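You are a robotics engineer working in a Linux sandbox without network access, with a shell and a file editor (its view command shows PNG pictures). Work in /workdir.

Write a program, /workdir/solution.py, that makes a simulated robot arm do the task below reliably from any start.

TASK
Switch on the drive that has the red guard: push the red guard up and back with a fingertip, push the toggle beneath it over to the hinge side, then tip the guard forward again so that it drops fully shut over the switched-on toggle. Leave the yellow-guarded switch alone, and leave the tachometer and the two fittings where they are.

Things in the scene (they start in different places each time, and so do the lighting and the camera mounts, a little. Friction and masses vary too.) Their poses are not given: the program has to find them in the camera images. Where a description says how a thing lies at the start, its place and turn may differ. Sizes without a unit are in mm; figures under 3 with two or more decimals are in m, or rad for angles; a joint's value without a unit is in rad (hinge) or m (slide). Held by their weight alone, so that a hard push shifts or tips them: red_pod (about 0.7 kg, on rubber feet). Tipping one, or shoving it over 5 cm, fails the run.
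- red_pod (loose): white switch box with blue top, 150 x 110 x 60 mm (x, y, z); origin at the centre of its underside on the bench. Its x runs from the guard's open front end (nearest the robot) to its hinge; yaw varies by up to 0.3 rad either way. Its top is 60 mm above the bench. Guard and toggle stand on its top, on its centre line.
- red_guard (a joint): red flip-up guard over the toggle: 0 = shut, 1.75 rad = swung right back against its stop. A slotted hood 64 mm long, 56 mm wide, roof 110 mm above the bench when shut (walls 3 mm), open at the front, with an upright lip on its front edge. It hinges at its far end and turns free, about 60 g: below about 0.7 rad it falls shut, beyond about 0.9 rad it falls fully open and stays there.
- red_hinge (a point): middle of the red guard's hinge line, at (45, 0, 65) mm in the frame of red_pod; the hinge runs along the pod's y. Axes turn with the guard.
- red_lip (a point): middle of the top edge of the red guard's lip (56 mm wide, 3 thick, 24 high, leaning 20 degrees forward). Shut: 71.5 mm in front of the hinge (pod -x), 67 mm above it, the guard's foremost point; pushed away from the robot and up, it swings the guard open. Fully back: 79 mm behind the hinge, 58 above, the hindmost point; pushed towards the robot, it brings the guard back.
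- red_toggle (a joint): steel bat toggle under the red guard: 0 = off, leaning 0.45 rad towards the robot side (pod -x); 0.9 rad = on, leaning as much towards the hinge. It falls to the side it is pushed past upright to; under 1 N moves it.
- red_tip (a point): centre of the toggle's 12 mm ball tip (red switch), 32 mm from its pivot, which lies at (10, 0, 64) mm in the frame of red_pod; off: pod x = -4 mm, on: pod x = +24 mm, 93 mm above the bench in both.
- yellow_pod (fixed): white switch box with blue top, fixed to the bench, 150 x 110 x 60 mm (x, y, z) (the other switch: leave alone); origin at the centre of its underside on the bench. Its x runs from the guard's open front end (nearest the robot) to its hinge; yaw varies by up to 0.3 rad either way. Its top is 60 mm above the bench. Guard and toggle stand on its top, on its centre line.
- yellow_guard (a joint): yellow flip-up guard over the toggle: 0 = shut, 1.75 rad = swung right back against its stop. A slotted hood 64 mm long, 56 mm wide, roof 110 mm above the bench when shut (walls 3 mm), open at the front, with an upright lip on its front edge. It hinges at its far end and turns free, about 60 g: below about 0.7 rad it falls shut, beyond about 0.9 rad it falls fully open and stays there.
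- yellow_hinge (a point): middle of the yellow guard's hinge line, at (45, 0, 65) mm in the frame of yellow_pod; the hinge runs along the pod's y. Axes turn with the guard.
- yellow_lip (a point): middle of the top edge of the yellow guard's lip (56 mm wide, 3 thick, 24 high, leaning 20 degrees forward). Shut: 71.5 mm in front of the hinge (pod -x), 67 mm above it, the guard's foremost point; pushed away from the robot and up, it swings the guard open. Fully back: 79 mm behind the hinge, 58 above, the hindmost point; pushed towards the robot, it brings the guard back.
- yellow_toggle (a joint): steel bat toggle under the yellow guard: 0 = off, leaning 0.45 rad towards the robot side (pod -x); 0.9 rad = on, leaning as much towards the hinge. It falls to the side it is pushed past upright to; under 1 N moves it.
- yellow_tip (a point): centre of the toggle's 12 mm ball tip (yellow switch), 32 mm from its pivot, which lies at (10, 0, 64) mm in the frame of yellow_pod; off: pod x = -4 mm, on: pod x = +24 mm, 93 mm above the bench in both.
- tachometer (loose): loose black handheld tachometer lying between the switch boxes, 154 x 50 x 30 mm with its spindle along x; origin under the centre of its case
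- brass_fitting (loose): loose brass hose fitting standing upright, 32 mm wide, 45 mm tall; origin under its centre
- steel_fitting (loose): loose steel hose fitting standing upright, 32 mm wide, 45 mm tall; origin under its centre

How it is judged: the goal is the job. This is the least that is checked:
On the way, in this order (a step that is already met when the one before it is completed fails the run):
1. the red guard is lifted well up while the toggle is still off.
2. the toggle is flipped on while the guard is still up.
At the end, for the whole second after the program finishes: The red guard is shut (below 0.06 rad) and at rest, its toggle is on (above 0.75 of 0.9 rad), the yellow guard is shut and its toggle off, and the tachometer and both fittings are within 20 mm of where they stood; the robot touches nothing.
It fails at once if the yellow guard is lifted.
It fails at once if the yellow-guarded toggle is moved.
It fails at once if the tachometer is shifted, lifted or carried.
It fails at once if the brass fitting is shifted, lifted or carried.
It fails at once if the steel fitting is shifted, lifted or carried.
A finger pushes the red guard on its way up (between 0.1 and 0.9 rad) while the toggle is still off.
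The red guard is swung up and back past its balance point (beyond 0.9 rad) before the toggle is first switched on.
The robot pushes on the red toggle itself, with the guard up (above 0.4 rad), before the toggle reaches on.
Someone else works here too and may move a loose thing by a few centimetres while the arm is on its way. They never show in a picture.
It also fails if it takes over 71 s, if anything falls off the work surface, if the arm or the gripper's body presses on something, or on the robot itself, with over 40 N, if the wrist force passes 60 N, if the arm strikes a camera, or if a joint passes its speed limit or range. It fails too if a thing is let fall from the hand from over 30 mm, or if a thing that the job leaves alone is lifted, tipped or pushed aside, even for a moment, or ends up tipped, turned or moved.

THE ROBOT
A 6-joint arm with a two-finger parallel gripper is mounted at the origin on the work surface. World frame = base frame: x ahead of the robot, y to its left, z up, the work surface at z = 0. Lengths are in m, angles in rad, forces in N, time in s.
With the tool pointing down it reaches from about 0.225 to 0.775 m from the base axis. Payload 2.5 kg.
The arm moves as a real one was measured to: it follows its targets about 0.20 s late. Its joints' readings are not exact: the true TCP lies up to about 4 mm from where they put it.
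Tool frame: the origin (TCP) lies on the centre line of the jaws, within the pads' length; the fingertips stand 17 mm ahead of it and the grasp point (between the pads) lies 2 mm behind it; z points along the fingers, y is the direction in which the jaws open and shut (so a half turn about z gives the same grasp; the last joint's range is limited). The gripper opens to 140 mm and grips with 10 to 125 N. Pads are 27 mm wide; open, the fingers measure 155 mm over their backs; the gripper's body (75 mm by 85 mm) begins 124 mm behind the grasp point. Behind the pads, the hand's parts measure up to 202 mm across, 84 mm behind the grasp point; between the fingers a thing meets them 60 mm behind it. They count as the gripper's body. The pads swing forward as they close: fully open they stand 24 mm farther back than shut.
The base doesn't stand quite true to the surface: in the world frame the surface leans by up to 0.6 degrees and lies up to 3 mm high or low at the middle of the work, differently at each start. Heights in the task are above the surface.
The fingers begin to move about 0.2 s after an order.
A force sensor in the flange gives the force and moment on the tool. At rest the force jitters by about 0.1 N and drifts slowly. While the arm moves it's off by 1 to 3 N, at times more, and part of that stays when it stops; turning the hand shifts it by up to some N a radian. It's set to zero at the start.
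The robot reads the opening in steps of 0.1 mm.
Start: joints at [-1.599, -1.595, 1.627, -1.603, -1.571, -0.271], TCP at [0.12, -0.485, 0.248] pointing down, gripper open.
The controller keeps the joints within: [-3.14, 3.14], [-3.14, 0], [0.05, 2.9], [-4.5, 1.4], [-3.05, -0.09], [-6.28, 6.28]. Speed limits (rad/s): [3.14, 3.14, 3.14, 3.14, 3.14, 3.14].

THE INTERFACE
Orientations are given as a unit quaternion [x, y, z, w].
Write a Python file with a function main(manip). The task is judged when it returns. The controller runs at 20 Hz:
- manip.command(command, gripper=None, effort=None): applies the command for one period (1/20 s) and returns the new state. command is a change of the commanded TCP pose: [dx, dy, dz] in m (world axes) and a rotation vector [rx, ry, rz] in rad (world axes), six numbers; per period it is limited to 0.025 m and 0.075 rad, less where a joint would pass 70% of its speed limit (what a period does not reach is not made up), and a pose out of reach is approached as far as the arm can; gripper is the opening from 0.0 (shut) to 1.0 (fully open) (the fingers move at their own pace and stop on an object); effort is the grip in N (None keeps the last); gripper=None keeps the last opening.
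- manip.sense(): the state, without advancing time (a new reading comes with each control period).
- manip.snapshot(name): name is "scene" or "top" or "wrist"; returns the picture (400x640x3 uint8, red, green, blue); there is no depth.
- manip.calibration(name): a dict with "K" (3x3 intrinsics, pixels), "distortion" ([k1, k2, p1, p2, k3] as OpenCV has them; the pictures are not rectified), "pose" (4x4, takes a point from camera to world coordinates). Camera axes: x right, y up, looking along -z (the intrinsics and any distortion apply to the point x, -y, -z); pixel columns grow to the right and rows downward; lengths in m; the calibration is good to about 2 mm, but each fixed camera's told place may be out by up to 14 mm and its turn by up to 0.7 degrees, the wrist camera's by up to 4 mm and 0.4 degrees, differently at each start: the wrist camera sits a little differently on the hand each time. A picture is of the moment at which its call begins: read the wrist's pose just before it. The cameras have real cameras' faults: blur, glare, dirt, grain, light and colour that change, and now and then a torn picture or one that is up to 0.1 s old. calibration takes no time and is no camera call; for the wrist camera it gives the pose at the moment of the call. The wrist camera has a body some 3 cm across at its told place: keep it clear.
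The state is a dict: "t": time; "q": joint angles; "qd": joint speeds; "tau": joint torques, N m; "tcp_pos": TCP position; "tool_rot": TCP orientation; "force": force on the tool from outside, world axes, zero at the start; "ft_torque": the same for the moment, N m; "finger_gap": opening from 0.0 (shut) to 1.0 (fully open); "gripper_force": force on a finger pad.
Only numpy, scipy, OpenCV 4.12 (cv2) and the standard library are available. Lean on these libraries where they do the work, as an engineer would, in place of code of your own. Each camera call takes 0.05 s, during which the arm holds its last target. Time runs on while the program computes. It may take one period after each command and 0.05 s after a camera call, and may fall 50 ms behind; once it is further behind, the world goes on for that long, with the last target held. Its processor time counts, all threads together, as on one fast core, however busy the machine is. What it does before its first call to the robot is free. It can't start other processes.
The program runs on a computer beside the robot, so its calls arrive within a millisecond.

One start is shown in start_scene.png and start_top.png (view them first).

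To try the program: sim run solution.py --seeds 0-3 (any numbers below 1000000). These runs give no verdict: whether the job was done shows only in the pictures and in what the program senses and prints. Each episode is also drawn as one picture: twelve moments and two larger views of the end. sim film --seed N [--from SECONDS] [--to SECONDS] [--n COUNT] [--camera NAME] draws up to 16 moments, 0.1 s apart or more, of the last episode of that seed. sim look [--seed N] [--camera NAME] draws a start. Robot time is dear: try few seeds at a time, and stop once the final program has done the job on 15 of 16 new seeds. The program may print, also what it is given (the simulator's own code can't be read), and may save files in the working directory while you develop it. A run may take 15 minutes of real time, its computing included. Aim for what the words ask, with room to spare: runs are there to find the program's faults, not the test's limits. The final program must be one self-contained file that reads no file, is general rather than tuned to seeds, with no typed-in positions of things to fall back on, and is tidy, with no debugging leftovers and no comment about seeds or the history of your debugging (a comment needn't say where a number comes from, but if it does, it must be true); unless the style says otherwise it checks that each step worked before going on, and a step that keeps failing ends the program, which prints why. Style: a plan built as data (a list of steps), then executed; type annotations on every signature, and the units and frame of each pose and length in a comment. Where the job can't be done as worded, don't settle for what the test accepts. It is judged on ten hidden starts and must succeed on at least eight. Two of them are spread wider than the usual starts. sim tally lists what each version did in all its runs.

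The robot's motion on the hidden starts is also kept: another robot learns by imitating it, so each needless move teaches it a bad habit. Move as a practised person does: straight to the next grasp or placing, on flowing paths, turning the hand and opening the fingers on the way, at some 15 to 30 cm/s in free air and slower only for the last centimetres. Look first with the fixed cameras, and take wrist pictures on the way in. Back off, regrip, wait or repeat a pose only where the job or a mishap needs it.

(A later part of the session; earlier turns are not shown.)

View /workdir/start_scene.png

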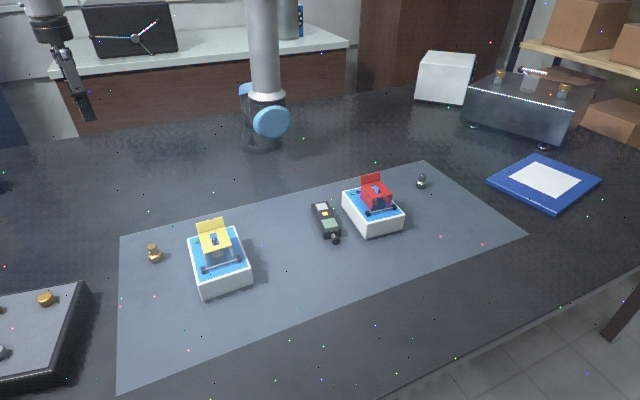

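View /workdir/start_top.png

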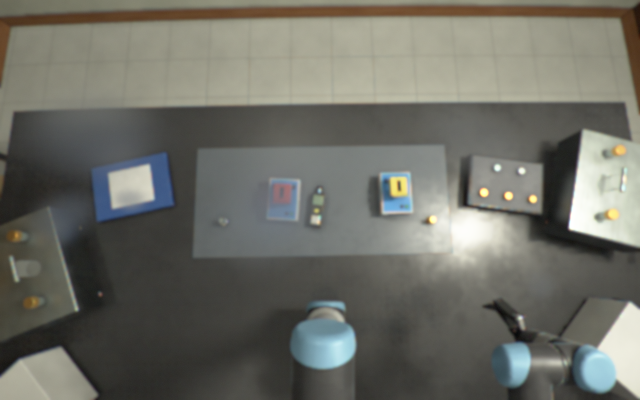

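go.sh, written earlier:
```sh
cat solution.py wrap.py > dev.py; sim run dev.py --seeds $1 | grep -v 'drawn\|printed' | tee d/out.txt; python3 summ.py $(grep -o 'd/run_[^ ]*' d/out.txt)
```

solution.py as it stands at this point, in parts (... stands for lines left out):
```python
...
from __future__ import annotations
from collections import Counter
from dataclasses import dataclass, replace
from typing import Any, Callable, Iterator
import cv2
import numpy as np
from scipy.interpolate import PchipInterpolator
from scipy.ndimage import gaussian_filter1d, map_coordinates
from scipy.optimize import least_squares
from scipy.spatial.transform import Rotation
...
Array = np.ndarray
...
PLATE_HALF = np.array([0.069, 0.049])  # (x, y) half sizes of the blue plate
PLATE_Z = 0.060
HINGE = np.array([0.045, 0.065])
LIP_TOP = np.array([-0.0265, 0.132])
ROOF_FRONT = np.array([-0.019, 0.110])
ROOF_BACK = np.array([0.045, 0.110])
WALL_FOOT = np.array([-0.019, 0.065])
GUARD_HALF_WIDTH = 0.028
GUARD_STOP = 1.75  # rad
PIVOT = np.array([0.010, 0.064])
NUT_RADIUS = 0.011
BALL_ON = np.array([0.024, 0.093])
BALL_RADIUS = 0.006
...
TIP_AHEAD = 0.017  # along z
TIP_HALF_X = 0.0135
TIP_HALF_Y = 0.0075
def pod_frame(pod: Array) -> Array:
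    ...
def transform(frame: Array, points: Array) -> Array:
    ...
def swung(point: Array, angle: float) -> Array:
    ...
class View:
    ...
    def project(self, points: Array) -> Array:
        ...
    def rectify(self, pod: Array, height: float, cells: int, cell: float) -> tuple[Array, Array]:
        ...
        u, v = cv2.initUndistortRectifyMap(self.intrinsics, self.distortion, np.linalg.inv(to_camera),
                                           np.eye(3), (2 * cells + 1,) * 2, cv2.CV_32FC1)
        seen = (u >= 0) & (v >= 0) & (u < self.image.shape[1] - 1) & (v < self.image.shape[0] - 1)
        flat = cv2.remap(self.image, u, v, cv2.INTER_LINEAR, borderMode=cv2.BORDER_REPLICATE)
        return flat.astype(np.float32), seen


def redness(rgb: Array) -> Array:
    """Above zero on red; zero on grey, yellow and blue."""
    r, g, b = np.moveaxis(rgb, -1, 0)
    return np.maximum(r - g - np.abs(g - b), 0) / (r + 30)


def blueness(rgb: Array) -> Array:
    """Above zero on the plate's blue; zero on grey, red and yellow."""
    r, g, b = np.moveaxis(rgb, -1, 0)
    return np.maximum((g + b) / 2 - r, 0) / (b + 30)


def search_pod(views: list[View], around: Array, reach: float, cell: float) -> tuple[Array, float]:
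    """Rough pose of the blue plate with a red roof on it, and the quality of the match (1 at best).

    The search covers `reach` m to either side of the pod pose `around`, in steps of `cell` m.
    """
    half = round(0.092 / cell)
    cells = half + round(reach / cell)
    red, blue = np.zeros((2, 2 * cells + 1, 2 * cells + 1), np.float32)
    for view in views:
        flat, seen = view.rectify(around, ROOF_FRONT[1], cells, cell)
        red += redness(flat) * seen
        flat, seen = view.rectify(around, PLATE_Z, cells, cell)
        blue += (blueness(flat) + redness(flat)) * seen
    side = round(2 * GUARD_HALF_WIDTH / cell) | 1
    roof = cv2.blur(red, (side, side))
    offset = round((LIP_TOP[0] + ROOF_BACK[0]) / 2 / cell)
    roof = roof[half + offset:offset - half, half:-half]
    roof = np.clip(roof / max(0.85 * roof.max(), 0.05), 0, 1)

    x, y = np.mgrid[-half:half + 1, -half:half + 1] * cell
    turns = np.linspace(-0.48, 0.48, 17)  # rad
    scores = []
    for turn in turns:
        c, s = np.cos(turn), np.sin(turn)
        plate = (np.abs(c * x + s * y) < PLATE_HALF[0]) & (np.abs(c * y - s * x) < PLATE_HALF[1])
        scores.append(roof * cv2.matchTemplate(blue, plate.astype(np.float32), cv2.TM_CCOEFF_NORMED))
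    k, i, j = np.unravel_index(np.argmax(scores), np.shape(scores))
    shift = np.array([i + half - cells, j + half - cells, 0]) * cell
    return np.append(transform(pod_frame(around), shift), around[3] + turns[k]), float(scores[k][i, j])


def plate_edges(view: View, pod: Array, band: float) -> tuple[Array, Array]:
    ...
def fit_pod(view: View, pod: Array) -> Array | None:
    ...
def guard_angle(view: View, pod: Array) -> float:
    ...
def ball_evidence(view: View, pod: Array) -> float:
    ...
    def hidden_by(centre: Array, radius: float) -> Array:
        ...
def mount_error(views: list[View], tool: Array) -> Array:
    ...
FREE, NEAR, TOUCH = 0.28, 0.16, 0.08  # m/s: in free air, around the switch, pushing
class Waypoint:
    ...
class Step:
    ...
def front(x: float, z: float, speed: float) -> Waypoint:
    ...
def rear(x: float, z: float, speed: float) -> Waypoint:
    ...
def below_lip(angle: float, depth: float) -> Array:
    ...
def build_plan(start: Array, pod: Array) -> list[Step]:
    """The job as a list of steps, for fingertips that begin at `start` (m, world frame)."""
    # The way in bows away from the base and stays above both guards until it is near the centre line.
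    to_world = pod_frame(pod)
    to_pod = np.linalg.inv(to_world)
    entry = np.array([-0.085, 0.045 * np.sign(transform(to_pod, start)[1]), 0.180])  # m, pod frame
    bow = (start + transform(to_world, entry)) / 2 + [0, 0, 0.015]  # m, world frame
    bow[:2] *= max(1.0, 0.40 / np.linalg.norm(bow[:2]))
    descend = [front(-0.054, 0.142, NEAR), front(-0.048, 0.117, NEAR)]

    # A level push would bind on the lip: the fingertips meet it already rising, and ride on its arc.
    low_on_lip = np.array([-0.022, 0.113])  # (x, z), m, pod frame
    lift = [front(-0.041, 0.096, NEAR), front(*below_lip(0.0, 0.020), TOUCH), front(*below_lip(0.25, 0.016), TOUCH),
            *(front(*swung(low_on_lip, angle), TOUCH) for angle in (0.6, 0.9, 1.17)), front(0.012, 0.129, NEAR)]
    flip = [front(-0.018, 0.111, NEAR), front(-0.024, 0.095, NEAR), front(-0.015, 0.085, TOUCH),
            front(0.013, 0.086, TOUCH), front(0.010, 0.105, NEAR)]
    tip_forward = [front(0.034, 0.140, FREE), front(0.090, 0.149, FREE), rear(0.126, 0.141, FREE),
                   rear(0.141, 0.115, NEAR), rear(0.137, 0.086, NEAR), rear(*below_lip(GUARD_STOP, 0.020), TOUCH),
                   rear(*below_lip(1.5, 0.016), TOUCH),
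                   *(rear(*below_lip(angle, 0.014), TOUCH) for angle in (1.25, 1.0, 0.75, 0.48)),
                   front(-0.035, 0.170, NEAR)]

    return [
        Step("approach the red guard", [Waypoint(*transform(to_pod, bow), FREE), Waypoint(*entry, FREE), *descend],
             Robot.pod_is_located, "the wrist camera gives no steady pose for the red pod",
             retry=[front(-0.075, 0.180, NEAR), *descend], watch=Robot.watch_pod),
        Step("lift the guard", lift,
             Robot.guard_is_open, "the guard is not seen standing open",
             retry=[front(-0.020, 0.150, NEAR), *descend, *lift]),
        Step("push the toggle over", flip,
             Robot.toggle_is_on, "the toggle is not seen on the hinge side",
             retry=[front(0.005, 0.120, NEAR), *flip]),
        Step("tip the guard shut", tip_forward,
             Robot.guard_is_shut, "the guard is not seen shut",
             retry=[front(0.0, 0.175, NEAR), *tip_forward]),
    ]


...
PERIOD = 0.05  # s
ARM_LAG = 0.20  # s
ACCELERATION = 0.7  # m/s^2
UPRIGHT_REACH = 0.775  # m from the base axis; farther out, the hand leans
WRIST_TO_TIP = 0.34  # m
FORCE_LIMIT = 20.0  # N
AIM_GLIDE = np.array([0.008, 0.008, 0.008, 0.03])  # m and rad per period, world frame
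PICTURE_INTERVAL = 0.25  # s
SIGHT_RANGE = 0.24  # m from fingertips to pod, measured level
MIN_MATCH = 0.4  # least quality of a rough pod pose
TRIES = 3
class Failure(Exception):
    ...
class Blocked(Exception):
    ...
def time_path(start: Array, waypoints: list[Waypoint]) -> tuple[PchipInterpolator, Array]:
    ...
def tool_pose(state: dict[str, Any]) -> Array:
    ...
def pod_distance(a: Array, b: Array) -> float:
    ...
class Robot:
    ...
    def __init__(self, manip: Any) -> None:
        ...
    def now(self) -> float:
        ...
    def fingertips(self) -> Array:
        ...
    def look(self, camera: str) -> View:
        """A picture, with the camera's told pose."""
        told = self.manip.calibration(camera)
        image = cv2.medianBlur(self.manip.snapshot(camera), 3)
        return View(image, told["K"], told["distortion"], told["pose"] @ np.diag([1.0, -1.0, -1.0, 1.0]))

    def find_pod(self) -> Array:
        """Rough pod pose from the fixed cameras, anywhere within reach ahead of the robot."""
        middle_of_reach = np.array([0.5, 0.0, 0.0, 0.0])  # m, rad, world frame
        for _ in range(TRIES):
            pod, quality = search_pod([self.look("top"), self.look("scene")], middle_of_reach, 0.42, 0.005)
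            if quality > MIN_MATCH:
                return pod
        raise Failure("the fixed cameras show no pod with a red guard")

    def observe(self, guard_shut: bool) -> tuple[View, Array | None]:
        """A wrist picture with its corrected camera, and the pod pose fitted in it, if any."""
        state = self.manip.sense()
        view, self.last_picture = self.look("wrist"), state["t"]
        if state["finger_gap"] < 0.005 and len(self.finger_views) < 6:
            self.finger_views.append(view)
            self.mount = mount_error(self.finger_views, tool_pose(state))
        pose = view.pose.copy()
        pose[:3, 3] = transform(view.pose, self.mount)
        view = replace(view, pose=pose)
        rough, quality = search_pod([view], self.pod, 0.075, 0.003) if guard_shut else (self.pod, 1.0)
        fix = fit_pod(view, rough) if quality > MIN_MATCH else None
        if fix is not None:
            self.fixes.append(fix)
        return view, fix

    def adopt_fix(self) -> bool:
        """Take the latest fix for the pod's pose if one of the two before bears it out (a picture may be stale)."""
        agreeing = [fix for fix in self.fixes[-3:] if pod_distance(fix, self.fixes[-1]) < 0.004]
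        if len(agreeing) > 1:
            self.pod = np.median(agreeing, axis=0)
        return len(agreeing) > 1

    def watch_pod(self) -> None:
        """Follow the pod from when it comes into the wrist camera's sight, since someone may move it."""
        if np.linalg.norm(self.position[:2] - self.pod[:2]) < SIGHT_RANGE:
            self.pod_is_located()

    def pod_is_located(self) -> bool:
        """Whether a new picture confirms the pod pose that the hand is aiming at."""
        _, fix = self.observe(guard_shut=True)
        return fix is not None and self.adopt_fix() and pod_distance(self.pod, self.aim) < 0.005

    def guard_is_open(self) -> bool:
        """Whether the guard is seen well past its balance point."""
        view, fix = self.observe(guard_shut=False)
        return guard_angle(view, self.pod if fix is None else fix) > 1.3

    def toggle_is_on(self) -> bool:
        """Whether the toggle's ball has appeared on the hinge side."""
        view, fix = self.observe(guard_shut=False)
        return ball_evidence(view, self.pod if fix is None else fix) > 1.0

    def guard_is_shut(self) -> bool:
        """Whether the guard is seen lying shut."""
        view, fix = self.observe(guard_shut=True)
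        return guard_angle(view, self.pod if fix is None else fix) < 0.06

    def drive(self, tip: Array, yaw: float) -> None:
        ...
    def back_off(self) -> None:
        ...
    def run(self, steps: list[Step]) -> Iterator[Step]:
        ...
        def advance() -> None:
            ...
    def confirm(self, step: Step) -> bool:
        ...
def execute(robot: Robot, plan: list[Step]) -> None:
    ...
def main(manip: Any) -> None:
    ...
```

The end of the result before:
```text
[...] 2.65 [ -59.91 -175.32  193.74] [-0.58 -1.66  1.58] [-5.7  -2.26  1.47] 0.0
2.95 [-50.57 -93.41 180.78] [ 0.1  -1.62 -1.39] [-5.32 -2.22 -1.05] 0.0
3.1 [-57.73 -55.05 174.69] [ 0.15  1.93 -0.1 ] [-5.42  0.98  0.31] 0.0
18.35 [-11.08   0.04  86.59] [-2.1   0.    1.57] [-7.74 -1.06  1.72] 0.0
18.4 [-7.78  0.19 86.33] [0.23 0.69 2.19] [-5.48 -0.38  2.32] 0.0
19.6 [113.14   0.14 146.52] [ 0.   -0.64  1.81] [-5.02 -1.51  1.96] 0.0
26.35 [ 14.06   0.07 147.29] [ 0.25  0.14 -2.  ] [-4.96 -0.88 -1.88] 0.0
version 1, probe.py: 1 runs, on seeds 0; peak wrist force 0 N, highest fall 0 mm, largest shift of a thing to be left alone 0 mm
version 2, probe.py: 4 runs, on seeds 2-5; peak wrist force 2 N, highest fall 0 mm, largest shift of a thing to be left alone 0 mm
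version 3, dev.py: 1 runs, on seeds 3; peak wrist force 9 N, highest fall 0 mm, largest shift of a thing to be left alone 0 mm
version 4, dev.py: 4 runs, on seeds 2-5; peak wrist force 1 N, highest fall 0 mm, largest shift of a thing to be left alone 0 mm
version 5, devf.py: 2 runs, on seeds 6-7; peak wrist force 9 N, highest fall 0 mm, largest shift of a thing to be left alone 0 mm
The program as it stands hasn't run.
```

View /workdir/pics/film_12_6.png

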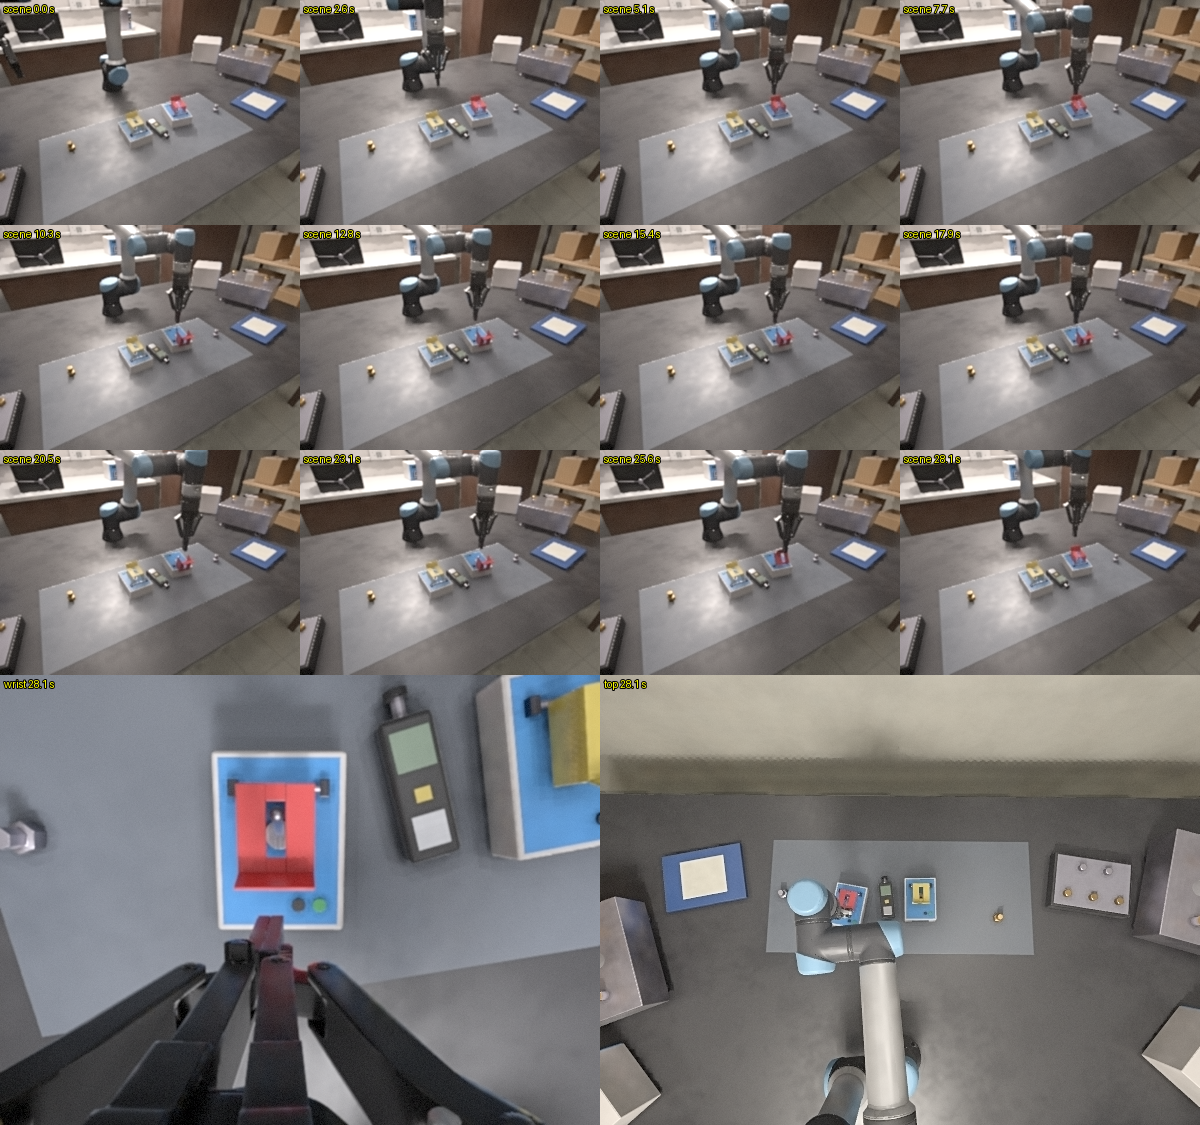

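```bash
cd /workdir; cat edh.py - > ed4.py <<'E'
between("    flip = [","    tip_forward =",'''    flip = [front(-0.018, 0.111, NEAR), front(-0.026, 0.092, NEAR), front(-0.020, 0.078, NEAR),
            front(-0.009, 0.082, TOUCH), front(0.003, 0.086, TOUCH), front(0.013, 0.087, TOUCH),
            front(0.010, 0.105, NEAR)]
''')
rep("    # A level push would bind on the lip: the fingertips meet it already rising, and ride on its arc.","    # A level push would bind: the fingertips meet the lip and the ball already rising, and ride on their arcs.")
open('solution.py','w').write(s)
E
python3 ed4.py
cat > stress.py <<'E'
import pickle,glob
from solution import *
np.set_printoptions(precision=1,suppress=True,linewidth=220)
rng=np.random.default_rng(0)
def glare(f,c):
    y,x=np.mgrid[:400,:640];return f+190*np.exp(-((x-c[0]-25)**2+(y-c[1])**2)/2/70**2)[...,None]*(1-f/300)
D=dict(none=lambda f,c:f,dark=lambda f,c:f*.3+rng.normal(0,4,f.shape),over=lambda f,c:f*1.7,haze=lambda f,c:f*.35+150,noise=lambda f,c:f+rng.normal(0,18,f.shape),
 blur=lambda f,c:cv2.GaussianBlur(f,(0,0),2),warm=lambda f,c:f*[1.2,1,.75],cold=lambda f,c:f*[.8,1,1.2],mag=lambda f,c:f*[1.12,.95,1.],glare=glare)
for name,d in D.items():
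  print(name,end=': ')
  for fn in sorted(glob.glob('d/run_*')):
    L=pickle.load(open(fn,'rb'));O={o[0]:o for o in L['obs']};pod=L['obs'][-1][3]
    idx={n:i for n,i,r in L['checks']};idx['guard_is_shut']=len(L['pics'])-1
    def V(i):
        n,c,s,im=L['pics'][i];v=View(im,c['K'],c['distortion'],O[i][1] if i in O else c['pose']@np.diag([1,-1,-1,1.]))
        return replace(v,image=cv2.medianBlur(np.clip(d(im.astype(float),v.project(pod[None,:3]+[0,0,.1])[0]),0,255).astype(np.uint8),3))
    bad=[]
    p,q=search_pod([V(0),V(1)],np.array([.5,0,0,0]),.42,.005)
    if q<.4 or pod_distance(p,pod)>.04: bad.append('coarse q%.2f d%.3f'%(q,pod_distance(p,pod)))
    for k,i in idx.items():
        if k=='confirm':continue
        v=V(i);r,q=search_pod([v],pod,.075,.003) if k in('pod_is_located','guard_is_shut') else (pod,1)
        f=fit_pod(v,r) if q>.4 else None
        if k=='pod_is_located':
            if f is None: bad.append('nofix q%.2f'%q)
            elif pod_distance(f,pod)>.002 or abs(f[2]-pod[2])>.005: bad.append(f'err{(f-pod)[:3]*1e3}')
        f=pod if f is None else f
        if k=='guard_is_open' and not guard_angle(v,f)>1.3: bad.append('open%.2f'%guard_angle(v,f))
        if k=='guard_is_shut' and not guard_angle(v,f)<.06: bad.append('shut%.2f'%guard_angle(v,f))
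        if k=='toggle_is_on' and not ball_evidence(v,f)>1.2: bad.append('ball%.2f'%ball_evidence(v,f))
    print(bad or '.',end=' ')
  print()
E
bash go.sh 8-15; python3 stress.py
```

View /workdir/d/m.png

```text
seed 8: ran (12.75 s)
  peaks (forces smoothed over 0.04 s; joint_speed as a share of its limit): {'wrist_N': 1.21, 'joint_speed': 0.25}
    Done: the toggle is on and the red guard is shut.
    d/run_0.495_0.245.pkl p0 p0 p0 p1 p1 p1 p1 g1 t0 t1 g1
seed 9: ran (11.95 s)
  peaks (forces smoothed over 0.04 s; joint_speed as a share of its limit): {'wrist_N': 1.28, 'joint_speed': 0.25}
    Done: the toggle is on and the red guard is shut.
    d/run_0.550_-0.030.pkl p0 p0 p1 p1 p1 p1 p1 g1 t1 g1
seed 10: ran (12.45 s)
  peaks (forces smoothed over 0.04 s; joint_speed as a share of its limit): {'wrist_N': 1.31, 'joint_speed': 0.27}
    Done: the toggle is on and the red guard is shut.
    d/run_0.585_0.110.pkl p0 p0 p1 p1 p1 p1 p1 g1 t1 g1
seed 11: ran (12.7 s)
  peaks (forces smoothed over 0.04 s; joint_speed as a share of its limit): {'wrist_N': 1.55, 'joint_speed': 0.31}
    Done: the toggle is on and the red guard is shut.
    d/run_0.545_0.170.pkl p0 p0 p0 p1 p1 p1 p1 g1 t1 g1
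seed 12: ran (11.55 s)
  peaks (forces smoothed over 0.04 s; joint_speed as a share of its limit): {'wrist_N': 1.4, 'joint_speed': 0.33}
    Done: the toggle is on and the red guard is shut.
    d/run_0.580_-0.265.pkl p0 p0 p1 p1 p0 p1 p1 g1 t1 g1
seed 13: ran (11.7 s)
  peaks (forces smoothed over 0.04 s; joint_speed as a share of its limit): {'wrist_N': 1.24, 'joint_speed': 0.24}
    Done: the toggle is on and the red guard is shut.
    d/run_0.515_-0.075.pkl p0 p0 p1 p1 p1 p1 p1 g1 t1 g1
seed 14: ran (12.15 s)
  peaks (forces smoothed over 0.04 s; joint_speed as a share of its limit): {'wrist_N': 1.4, 'joint_speed': 0.23}
    Done: the toggle is on and the red guard is shut.
    d/run_0.635_-0.090.pkl p0 p0 p0 p0 p0 p1 p1 g1 t1 g1
seed 15: ran (12.95 s)
  peaks (forces smoothed over 0.04 s; joint_speed as a share of its limit): {'wrist_N': 1.31, 'joint_speed': 0.26}
    Done: the toggle is on and the red guard is shut.
    d/run_0.480_0.245.pkl p0 p1 p1 p1 p1 p1 p1 p1 g1 t1 g1
8 run
d/run_0.495_0.245.pkl pod [488.6 244.2   1.5 199.2] coarse- [  6.4   0.8  -1.5 -79.2] mount [ 1.6 -1.6]
   fixes 2.50:(-2 -1 -3) 2.75:(-1 -1 -2) 3.00:(-1 7 -3) 3.25:(-0 -0 -0) 3.50:(-0 0 0) 3.75:(0 -0 -0) 3.85:(0 0 0) 6.15:(-0 0 -0) 7.40:(1 0 11) 7.50:(1 0 0) 11.40:(0 -0 0)
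   open 1.75 ball 6.8 shut 0.0 dF [2.2 2.1 1.9] maxgap 0.10 elbow 1.28
d/run_0.550_-0.030.pkl pod [553.7 -37.9   2.1  22.9] coarse- [ -3.7   7.9  -2.1 -82.9] mount [-1.6 -0.3]
   fixes 1.70:(-1 2 -4) 1.95:(-1 2 -4) 2.20:(-0 1 -1) 2.45:(-0 0 -0) 2.70:(1 3 -5) 2.95:(-0 -0 0) 3.05:(0 0 0) 5.30:(0 -0 -0) 6.60:(1 -0 0) 10.60:(-1 -0 0)
   open 1.75 ball 5.1 shut 0.0 dF [1.7 1.9 2.7] maxgap 0.10 elbow 1.24
d/run_0.585_0.110.pkl pod [ 582.9  107.    -0.5 -141. ] coarse- [ 2.1  3.   0.5 21. ] mount [ 2.6 -2.2]
   fixes 2.20:- 2.45:(-1 2 -2) 2.70:(-0 1 -1) 2.95:(-0 1 -1) 3.20:(0 0 0) 3.45:(-0 -0 0) 3.55:(1 0 -3) 5.80:(-0 -0 -1) 7.10:(0 -0 -0) 11.10:(-0 -0 2)
   open 1.75 ball 4.0 shut 0.0 dF [1.8 1.7 2. ] maxgap 0.10 elbow 1.11
d/run_0.545_0.170.pkl pod [ 594.   155.4   -5.2 -638.7] coarse- [-49.   14.6   5.2 158.7] mount [-1.3 -3.2]
   fixes 2.30:(-2 1 -5) 2.55:(-2 1 -4) 2.80:(-1 0 -2) 3.05:(-0 1 -1) 3.30:(-0 0 0) 3.55:(0 0 1) 3.80:(3 -1 -8) 6.10:(-0 -0 1) 7.35:(0 -0 2) 11.35:(-0 -0 1)
   open 1.75 ball 6.4 shut 0.0 dF [2.1 1.5 2.5] maxgap 0.10 elbow 1.20
d/run_0.580_-0.265.pkl pod [ 581.7 -273.9    3.4 -552.8] coarse- [-1.7  8.9 -3.4 72.8] mount [ 1.6 -0.3]
   fixes 1.30:(-3 1 3) 1.55:(-2 1 4) 1.80:(-2 1 4) 2.05:(-2 0 5) 2.30:(1 1 0) 2.55:(0 -0 -0) 2.65:(-1 0 4) 4.90:(-1 -0 4) 6.20:(-1 -0 5) 10.20:(-1 0 4)
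   open 1.75 ball 5.1 shut 0.0 dF [1.8 1.8 2.9] maxgap 0.10 elbow 0.92
d/run_0.515_-0.075.pkl pod [508.8 -83.4   0.1   6.1] coarse- [ 6.2  8.4 -0.1 -6.1] mount [-2.2 -1. ]
   fixes 1.50:(-2 2 -2) 1.75:(-2 0 1) 2.00:(-1 0 2) 2.25:(-1 -0 2) 2.50:(0 0 -1) 2.75:(-1 -0 3) 2.85:(0 0 0) 5.10:(-1 -1 3) 6.40:(-1 -0 3) 10.35:(-1 -1 3)
   open 1.75 ball 5.3 shut 0.0 dF [1.7 2.  2.1] maxgap 0.10 elbow 1.39
d/run_0.635_-0.090.pkl pod [ 648.3 -109.4    1.8  699.8] coarse- [ -13.3   19.4   -1.8 -219.8] mount [-0.3 -2.2]
   fixes 1.80:- 2.05:- 2.30:(-0 1 -1) 2.55:(-0 0 0) 2.80:(-0 0 0) 3.05:(0 0 -0) 3.25:(0 -0 0) 5.50:(0 -0 1) 6.80:(1 -0 1) 10.80:(-0 -0 0)
   open 1.75 ball 7.0 shut 0.0 dF [1.7 1.8 2.6] maxgap 0.10 elbow 0.99
d/run_0.480_0.245.pkl pod [ 481.5  241.3    2.1 -502.3] coarse- [-1.5  3.7 -2.1 22.3] mount [ 4.8 -1.3]
   fixes 2.50:(-2 2 -3) 2.75:(-1 1 -3) 3.00:(-1 2 -4) 3.25:(-0 1 -3) 3.50:(0 1 -1) 3.75:(0 1 -0) 4.00:(0 0 0) 4.10:(-0 -0 0) 6.35:(-4 2 -1) 7.60:(1 -1 1) 11.60:(-0 0 0)
   open 1.75 ball 4.7 shut 0.0 dF [1.8 1.5 2.6] maxgap 0.10 elbow 1.47
none: . . . . . ['coarse q0.63 d0.054', 'err[ 2.6 -1.2 -8.4]'] . . . . . . . . 
dark: . . . . . ['coarse q0.63 d0.049', 'err[ 2.6 -1.2 -8.5]'] . . . . . . . . 
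over: . ['nofix q0.48', 'opennan', 'shutnan'] . . ['err[-0.6  0.8 -6.9]', 'ball1.15'] ['coarse q0.54 d0.055', 'err[  2.9  -0.8 -12.9]'] ['coarse q0.49 d0.067'] . . . ['coarse q0.50 d0.051'] ['err[ 1.5  0.3 -8.5]'] ['ball1.09'] ['coarse q0.64 d0.046', 'err[-0.7  0.6 -5.1]'] 
haze: . . . . . ['coarse q0.63 d0.045', 'err[ 2.6 -1.2 -8.4]'] . . . . . . . . 
noise: . . . . . ['coarse q0.59 d0.049', 'err[ 2.6 -1.2 -8.6]'] . . . . . . . . 
blur: . . ['coarse q0.63 d0.069'] . . ['coarse q0.62 d0.049', 'err[  2.5  -1.2 -10. ]'] . . . . . . . . 
warm: . . . . ['ball1.18'] ['coarse q0.59 d0.055', 'err[  2.7  -1.  -10.1]'] . . . . . . . ['coarse q0.77 d0.123'] 
cold: . ['coarse q0.34 d0.003', 'nofix q0.16', 'shutnan'] . . ['nofix q0.26'] ['coarse q0.28 d0.056', 'err[ 2.6 -1.2 -8.4]'] ['coarse q0.47 d0.060', 'nofix q0.33'] ['nofix q0.23'] . ['coarse q0.38 d0.012'] ['coarse q0.45 d0.044'] . ['nofix q0.37'] ['coarse q0.41 d0.123'] 
mag: . . ['coarse q0.61 d0.045'] . . ['coarse q0.54 d0.055', 'err[ 2.5 -1.1 -9.6]'] . . . . . . . ['coarse q0.77 d0.123'] 
glare: . . . . . ['coarse q0.54 d0.054', 'err[ 2.6 -1.1 -8.8]'] . . . . . . . .
```

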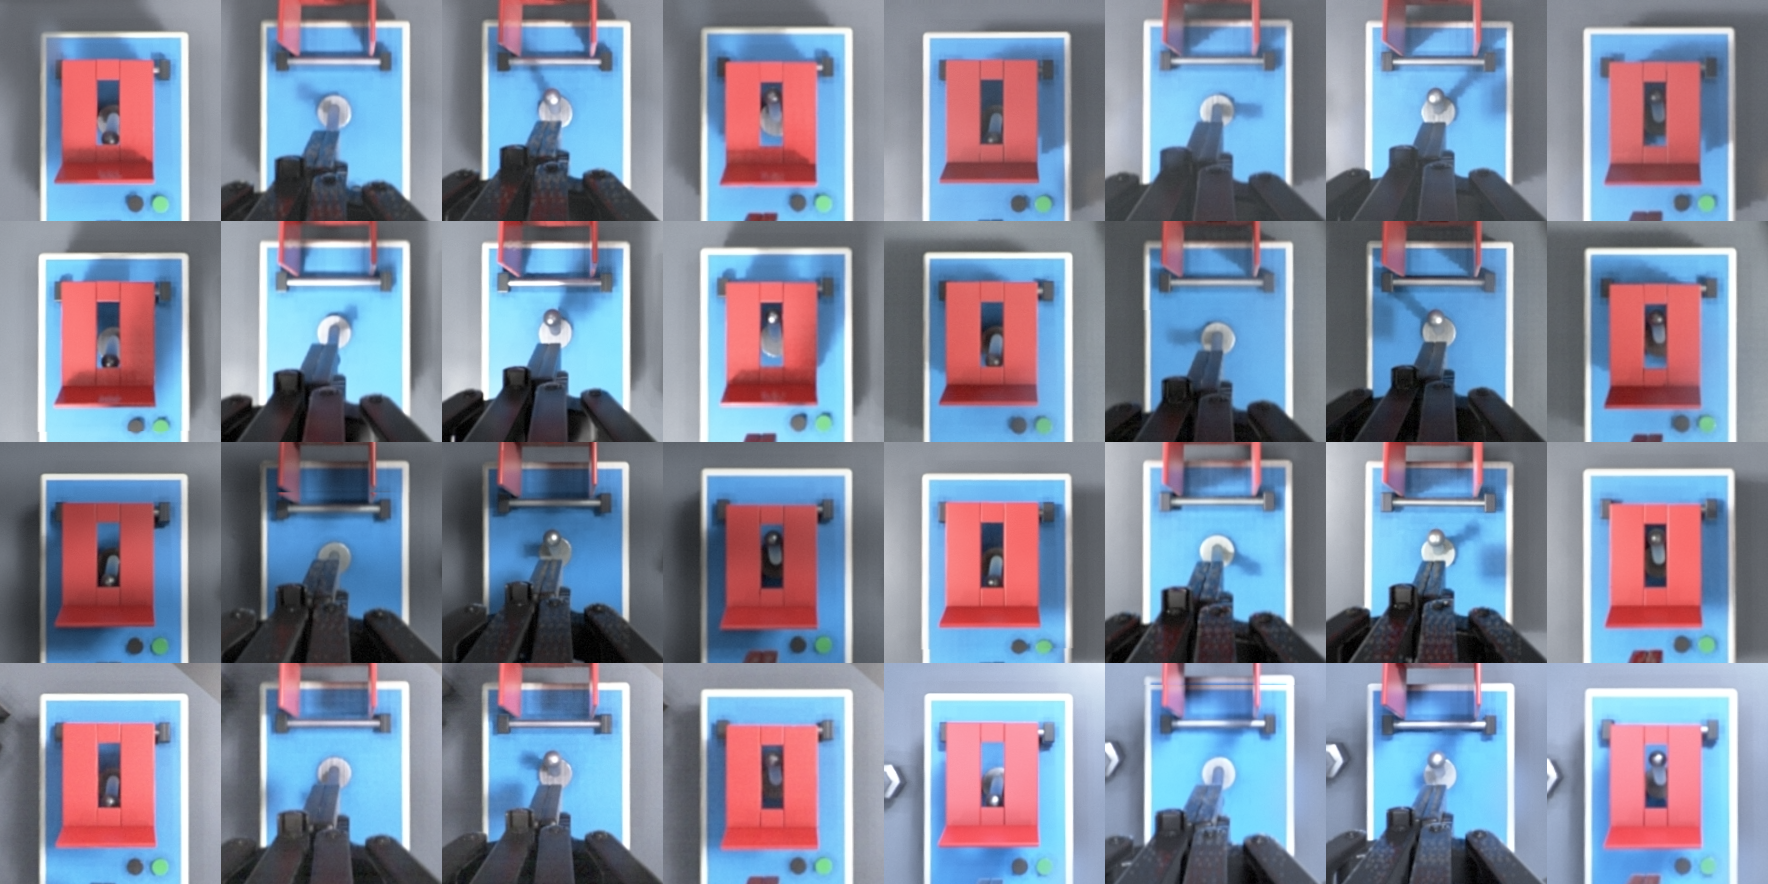

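```bash
cd /workdir; cat edh.py - > ed5.py <<'E'
rep("reach: float, cell: float) -> tuple[Array, float]:","reach: float, turn_range: float, cell: float) -> tuple[Array, float]:")
rep("covers `reach` m to either side","covers `reach` m and `turn_range` rad to either side")
rep('''    offset = round((LIP_TOP[0] + ROOF_BACK[0]) / 2 / cell)
    roof = roof[half + offset:offset - half, half:-half]
    roof = np.clip(roof / max(0.85 * roof.max(), 0.05), 0, 1)
''','''    roof = np.clip(roof / max(0.85 * roof[half:-half, half:-half].max(), 0.03), 0, 1)
    roof_offset = (LIP_TOP[0] + ROOF_BACK[0]) / 2 / cell  # cells along the pod's x
''')
rep("np.linspace(-0.48, 0.48, 17)","np.arange(-turn_range, turn_range + 0.01, 0.06)")
rep("        scores.append(roof * cv2","        i, j = round(c * roof_offset), round(s * roof_offset)\n        scores.append(roof[half + i:i - half, half + j:j - half]\n                      * cv2")
rep('''            pod, quality = search_pod([self.look("top"), self.look("scene")], middle_of_reach, 0.42, 0.005)
''','''            views = [self.look("top"), self.look("scene")]
            pod, quality = search_pod(views, middle_of_reach, reach=0.44, turn_range=1.2, cell=0.005)
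''')
rep('''        rough, quality = search_pod([view], self.pod, 0.075, 0.003) if guard_shut else (self.pod, 1.0)
''','''        rough, quality = self.pod, 1.0
        if guard_shut:
            rough, quality = search_pod([view], self.pod, reach=0.09, turn_range=0.54, cell=0.003)
''')
rep("image = cv2.medianBlur(self.manip.snapshot(camera), 3)","image = white_balanced(cv2.medianBlur(self.manip.snapshot(camera), 3))")
rep("def redness",'''def white_balanced(image: Array) -> Array:
    """The picture without its colour cast; most of its middle is grey bench."""
    sample = image[100:300:4, 100:540:4].reshape(-1, 3) + 1.0
    gains = np.median(sample[:, 1:2] / sample, axis=0)
    return cv2.transform(image, np.diag(gains / gains.max()))


def redness''')
rep('''            self.pod = np.median(agreeing, axis=0)
''','''            self.pod = np.median(agreeing, axis=0)
            self.pod[2] = np.percentile([fix[2] for fix in self.fixes[-6:]], 70)  # stale ones read low in a descent
''')
open('solution.py','w').write(s)
E
python3 ed5.py; sed -i 's/,.42,.005)/,.44,1.2,.005)/; s/,.075,.003)/,.09,.54,.003)/; s/image=cv2.medianBlur(\(.*\),3))$/image=white_balanced(cv2.medianBlur(\1,3)))/' stress.py; python3 stress.py
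mkdir -p looks; time (for s in $(seq 100 159); do f=$(sim look --seed $s --camera top | awk '{print $2}'); mv $f looks/top_$s.png; done)
cat > lay.py <<'E'
import solution,pickle,glob
from solution import *
np.set_printoptions(precision=2,suppress=True)
c=pickle.load(open(glob.glob('d/run_*')[0],'rb'))['pics'][0][1]
def yel(f):
    r,g,b=np.moveaxis(f,-1,0);return np.maximum(np.minimum(r,g)-b,0)/(r+30)
out=[]
for fn in sorted(glob.glob('looks/top_*')):
    v=View(white_balanced(cv2.medianBlur(cv2.imread(fn)[...,::-1].copy(),3)),c['K'],c['distortion'],c['pose']@np.diag([1,-1,-1,1.]))
    solution.redness=redness;p,q=search_pod([v],np.array([.5,0,0,0]),.44,1.2,.005)
    solution.redness=yel;y,qy=search_pod([v],np.array([.5,0,0,0]),.44,1.2,.005)
    G=np.array([[a,b,0] for a in np.linspace(-.027,.045,9) for b in np.linspace(-.028,.028,9)]);G=transform(np.linalg.inv(pod_frame(p))@pod_frame(y),G)
    cl=np.hypot(G[:,0]-np.clip(G[:,0],-.08,.168),G[:,1]).min()
    out.append((round(cl,3),fn,p,round(q,2),y,round(qy,2),'dist %.3f'%np.linalg.norm(p[:2]-y[:2]),'rmax %.2f'%np.linalg.norm(transform(pod_frame(p),np.array([.155,0,0]))),'rmin %.2f'%np.linalg.norm(transform(pod_frame(p),np.array([-.085,0,0])))))
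for o in sorted(out,key=lambda o:o[0]):print(*o)
E
python3 lay.py
```

```text
none: . . . . . ['coarse q0.63 d0.055', 'err[ 2.6 -1.2 -8.4]'] . . . . . . . . 
dark: . . ['coarse q0.68 d0.123'] . . ['coarse q0.63 d0.048', 'err[ 2.6 -1.2 -8.5]'] . . . . . . . . 
over: . ['nofix q0.51'] . . ['err[-0.6  0.8 -6.9]', 'ball1.03'] ['coarse q0.53 d0.060', 'err[  2.9  -0.8 -12.9]'] ['coarse q0.46 d0.067'] . . . . ['err[ 1.5  0.3 -8.5]'] ['ball1.11'] ['coarse q0.67 d0.157', 'err[-0.7  0.6 -5.1]'] 
haze: . . ['coarse q0.69 d0.123'] . . ['coarse q0.64 d0.047', 'err[ 2.6 -1.2 -8.4]'] . . . . . . . . 
noise: . . ['coarse q0.67 d0.105'] . . ['coarse q0.61 d0.048', 'err[ 2.6 -1.2 -8.6]'] . . . . . . . . 
blur: . . ['coarse q0.66 d0.117'] . . ['coarse q0.62 d0.054', 'err[  2.5  -1.2 -10. ]'] . . . . . . . ['coarse q0.76 d0.145'] 
warm: . . . . . ['coarse q0.58 d0.055', 'err[ 2.6 -0.9 -9.8]'] . . . . . . . . 
cold: . . . . . ['coarse q0.61 d0.054', 'err[ 2.6 -1.2 -8.4]'] . . . . . . . . 
mag: . . . . . ['coarse q0.61 d0.055', 'err[ 2.5 -1.1 -9.2]'] . . . . . . . . 
glare: . . . . . ['err[ 2.6 -1.1 -8.8]'] . . . . . . . . 
0.148 looks/top_152.png [ 0.55 -0.07  0.   -0.12] 0.73 [ 0.49  0.12  0.   -0.42] 0.84 dist 0.201 rmax 0.70 rmin 0.46
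0.15 looks/top_157.png [ 0.54 -0.01  0.    0.12] 0.8 [0.43 0.17 0.   0.3 ] 0.86 dist 0.197 rmax 0.69 rmin 0.45
0.153 looks/top_104.png [ 0.51  0.17  0.   -0.12] 0.81 [ 0.58 -0.04  0.    0.36] 0.86 dist 0.225 rmax 0.68 rmin 0.46
0.154 looks/top_142.png [ 0.65 -0.04  0.    0.48] 0.81 [ 0.49  0.11  0.   -0.42] 0.86 dist 0.219 rmax 0.79 rmin 0.58
0.182 looks/top_119.png [ 0.46  0.12  0.   -0.18] 0.81 [ 0.53 -0.12  0.    0.18] 0.81 dist 0.250 rmax 0.62 rmin 0.40
0.183 looks/top_124.png [ 0.61 -0.03  0.    0.12] 0.81 [0.59 0.19 0.   0.3 ] 0.86 dist 0.216 rmax 0.76 rmin 0.53
0.204 looks/top_122.png [ 0.51  0.12  0.   -0.3 ] 0.8 [ 0.64 -0.16  0.   -0.24] 0.84 dist 0.307 rmax 0.66 rmin 0.45
0.204 looks/top_143.png [ 0.55  0.18  0.   -0.06] 0.81 [ 0.55 -0.06  0.   -0.18] 0.86 dist 0.235 rmax 0.73 rmin 0.50
0.205 looks/top_102.png [0.48 0.21 0.   0.  ] 0.8 [ 0.63 -0.03  0.    0.18] 0.77 dist 0.283 rmax 0.67 rmin 0.45
0.205 looks/top_135.png [0.46 0.15 0.   0.6 ] 0.83 [ 0.51 -0.1   0.    0.  ] 0.86 dist 0.261 rmax 0.63 rmin 0.40
0.21 looks/top_113.png [0.55 0.17 0.   0.  ] 0.81 [ 0.62 -0.08  0.   -0.3 ] 0.84 dist 0.255 rmax 0.72 rmin 0.49
0.232 looks/top_139.png [ 0.55  0.15  0.   -0.18] 0.8 [ 0.42 -0.09  0.   -0.36] 0.86 dist 0.275 rmax 0.71 rmin 0.50
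0.234 looks/top_107.png [ 0.52  0.11  0.   -0.36] 0.79 [ 0.48 -0.17  0.    0.  ] 0.71 dist 0.283 rmax 0.67 rmin 0.46
0.234 looks/top_137.png [ 0.66  0.06  0.   -0.36] 0.27 [ 0.53 -0.2   0.    0.36] 0.4 dist 0.286 rmax 0.80 rmin 0.58
0.236 looks/top_131.png [0.44 0.21 0.   0.06] 0.8 [ 0.53 -0.07  0.    0.48] 0.86 dist 0.289 rmax 0.63 rmin 0.41
0.238 looks/top_132.png [ 0.62 -0.08  0.    0.42] 0.82 [0.41 0.13 0.   0.  ] 0.74 dist 0.304 rmax 0.77 rmin 0.56
0.244 looks/top_101.png [ 0.61 -0.15  0.    0.42] 0.83 [0.5  0.1  0.   0.24] 0.84 dist 0.280 rmax 0.76 rmin 0.57
0.248 looks/top_158.png [ 0.42 -0.09  0.    0.12] 0.83 [0.46 0.21 0.   0.42] 0.86 dist 0.293 rmax 0.58 rmin 0.35
0.255 looks/top_138.png [0.45 0.14 0.   0.06] 0.81 [ 0.47 -0.14  0.    0.12] 0.81 dist 0.286 rmax 0.62 rmin 0.39
0.264 looks/top_146.png [ 0.64  0.17  0.   -0.6 ] 0.83 [ 0.5  -0.12  0.    0.18] 0.82 dist 0.320 rmax 0.77 rmin 0.61
0.269 looks/top_115.png [ 0.45 -0.21  0.   -0.12] 0.76 [0.56 0.09 0.   0.12] 0.83 dist 0.314 rmax 0.64 rmin 0.41
0.274 looks/top_155.png [ 0.41  0.19  0.   -0.18] 0.81 [ 0.4  -0.12  0.    0.06] 0.81 dist 0.315 rmax 0.58 rmin 0.38
0.276 looks/top_129.png [ 0.53 -0.24  0.    0.06] 0.79 [ 0.46  0.08  0.   -0.48] 0.86 dist 0.328 rmax 0.72 rmin 0.50
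0.277 looks/top_106.png [ 0.52 -0.09  0.    0.  ] 0.83 [ 0.52  0.23  0.   -0.24] 0.85 dist 0.315 rmax 0.68 rmin 0.44
0.28 looks/top_114.png [ 0.49 -0.26  0.    0.  ] 0.79 [0.67 0.06 0.   0.06] 0.86 dist 0.354 rmax 0.70 rmin 0.48
0.28 looks/top_151.png [ 0.41 -0.1   0.    0.48] 0.82 [0.46 0.28 0.   0.48] 0.85 dist 0.373 rmax 0.55 rmin 0.37
0.294 looks/top_125.png [0.53 0.27 0.   0.12] 0.74 [ 0.6  -0.07  0.    0.66] 0.86 dist 0.342 rmax 0.74 rmin 0.51
0.297 looks/top_133.png [0.41 0.23 0.   0.6 ] 0.82 [ 0.4  -0.15  0.    0.42] 0.87 dist 0.375 rmax 0.62 rmin 0.38
0.297 looks/top_150.png [0.57 0.12 0.   0.  ] 0.83 [ 0.45 -0.2   0.   -0.3 ] 0.77 dist 0.348 rmax 0.74 rmin 0.50
0.306 looks/top_144.png [ 0.51 -0.29  0.   -0.48] 0.84 [0.45 0.09 0.   0.42] 0.84 dist 0.384 rmax 0.74 rmin 0.50
0.312 looks/top_109.png [ 0.57 -0.1   0.    0.  ] 0.78 [0.45 0.24 0.   0.  ] 0.84 dist 0.364 rmax 0.74 rmin 0.50
0.312 looks/top_153.png [0.62 0.17 0.   0.  ] 0.83 [ 0.4  -0.15  0.    0.  ] 0.87 dist 0.392 rmax 0.79 rmin 0.56
0.319 looks/top_121.png [ 0.46  0.18  0.   -0.3 ] 0.81 [ 0.41 -0.18  0.    0.  ] 0.84 dist 0.363 rmax 0.62 rmin 0.42
0.324 looks/top_117.png [ 0.57  0.04  0.   -0.06] 0.81 [ 0.48 -0.3   0.    0.  ] 0.86 dist 0.363 rmax 0.73 rmin 0.49
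0.328 looks/top_100.png [ 0.43  0.15  0.   -0.12] 0.82 [ 0.53 -0.23  0.    0.24] 0.87 dist 0.398 rmax 0.60 rmin 0.38
0.332 looks/top_136.png [0.5  0.21 0.   0.  ] 0.77 [ 0.54 -0.15  0.    0.  ] 0.83 dist 0.362 rmax 0.69 rmin 0.47
0.337 looks/top_123.png [ 0.58 -0.19  0.    0.12] 0.75 [0.62 0.18 0.   0.24] 0.83 dist 0.377 rmax 0.76 rmin 0.54
0.339 looks/top_111.png [0.57 0.09 0.   0.18] 0.81 [ 0.46 -0.29  0.   -0.12] 0.83 dist 0.396 rmax 0.73 rmin 0.49
0.343 looks/top_127.png [0.54 0.25 0.   0.12] 0.79 [ 0.42 -0.14  0.    0.24] 0.82 dist 0.407 rmax 0.74 rmin 0.51
0.345 looks/top_145.png [0.56 0.25 0.   0.36] 0.84 [ 0.41 -0.15  0.    0.12] 0.85 dist 0.432 rmax 0.77 rmin 0.53
0.353 looks/top_128.png [ 0.45 -0.18  0.   -0.24] 0.81 [0.51 0.21 0.   0.06] 0.82 dist 0.390 rmax 0.63 rmin 0.40
0.354 looks/top_108.png [0.53 0.14 0.   0.06] 0.81 [ 0.43 -0.25  0.   -0.18] 0.84 dist 0.400 rmax 0.70 rmin 0.46
0.38 looks/top_156.png [ 0.48 -0.23  0.   -0.24] 0.8 [0.51 0.2  0.   0.42] 0.86 dist 0.426 rmax 0.68 rmin 0.45
0.382 looks/top_112.png [ 0.48  0.24  0.   -0.12] 0.79 [ 0.51 -0.19  0.   -0.54] 0.86 dist 0.426 rmax 0.67 rmin 0.47
0.385 looks/top_134.png [ 0.58 -0.21  0.   -0.24] 0.8 [0.56 0.22 0.   0.18] 0.83 dist 0.436 rmax 0.77 rmin 0.53
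0.385 looks/top_149.png [ 0.52  0.17  0.   -0.18] 0.82 [ 0.42 -0.26  0.    0.48] 0.85 dist 0.434 rmax 0.68 rmin 0.47
0.397 looks/top_105.png [0.48 0.26 0.   0.  ] 0.77 [ 0.51 -0.18  0.    0.24] 0.8 dist 0.436 rmax 0.69 rmin 0.47
0.397 looks/top_130.png [ 0.45 -0.17  0.    0.  ] 0.82 [0.41 0.26 0.   0.  ] 0.87 dist 0.426 rmax 0.63 rmin 0.40
0.413 looks/top_103.png [ 0.47 -0.31  0.   -0.36] 0.8 [ 0.55  0.14  0.   -0.18] 0.81 dist 0.452 rmax 0.72 rmin 0.48
0.413 looks/top_140.png [ 0.56  0.26  0.   -0.06] 0.78 [ 0.58 -0.2   0.   -0.36] 0.84 dist 0.450 rmax 0.76 rmin 0.54
0.418 looks/top_159.png [ 0.43 -0.23  0.   -0.24] 0.79 [0.56 0.21 0.   0.3 ] 0.82 dist 0.456 rmax 0.64 rmin 0.41
0.429 looks/top_148.png [ 0.4  -0.18  0.   -0.18] 0.81 [0.47 0.28 0.   0.36] 0.85 dist 0.467 rmax 0.59 rmin 0.35
0.435 looks/top_120.png [0.51 0.22 0.   0.18] 0.81 [ 0.48 -0.27  0.   -0.54] 0.83 dist 0.486 rmax 0.70 rmin 0.47
0.44 looks/top_154.png [ 0.54  0.3   0.   -0.36] 0.85 [ 0.56 -0.23  0.    0.18] 0.84 dist 0.526 rmax 0.73 rmin 0.57
0.449 looks/top_141.png [ 0.61 -0.21  0.    0.  ] 0.84 [0.4  0.26 0.   0.42] 0.85 dist 0.508 rmax 0.79 rmin 0.56
0.475 looks/top_116.png [0.44 0.35 0.   0.66] 0.72 [ 0.6  -0.15  0.    0.48] 0.83 dist 0.525 rmax 0.72 rmin 0.48
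0.49 looks/top_110.png [ 0.41 -0.26  0.    0.12] 0.77 [0.57 0.29 0.   0.12] 0.84 dist 0.563 rmax 0.62 rmin 0.42
0.497 looks/top_126.png [0.57 0.29 0.   0.  ] 0.76 [ 0.57 -0.23  0.    0.  ] 0.72 dist 0.525 rmax 0.79 rmin 0.57
0.53 looks/top_118.png [ 0.59 -0.31  0.    0.  ] 0.81 [0.5  0.26 0.   0.36] 0.75 dist 0.572 rmax 0.81 rmin 0.59
0.532 looks/top_147.png [ 0.47 -0.28  0.   -0.24] 0.82 [ 0.59  0.28  0.   -0.18] 0.84 dist 0.562 rmax 0.70 rmin 0.47

real	2m1.246s
user	0m1.851s
sys	0m0.441s
```

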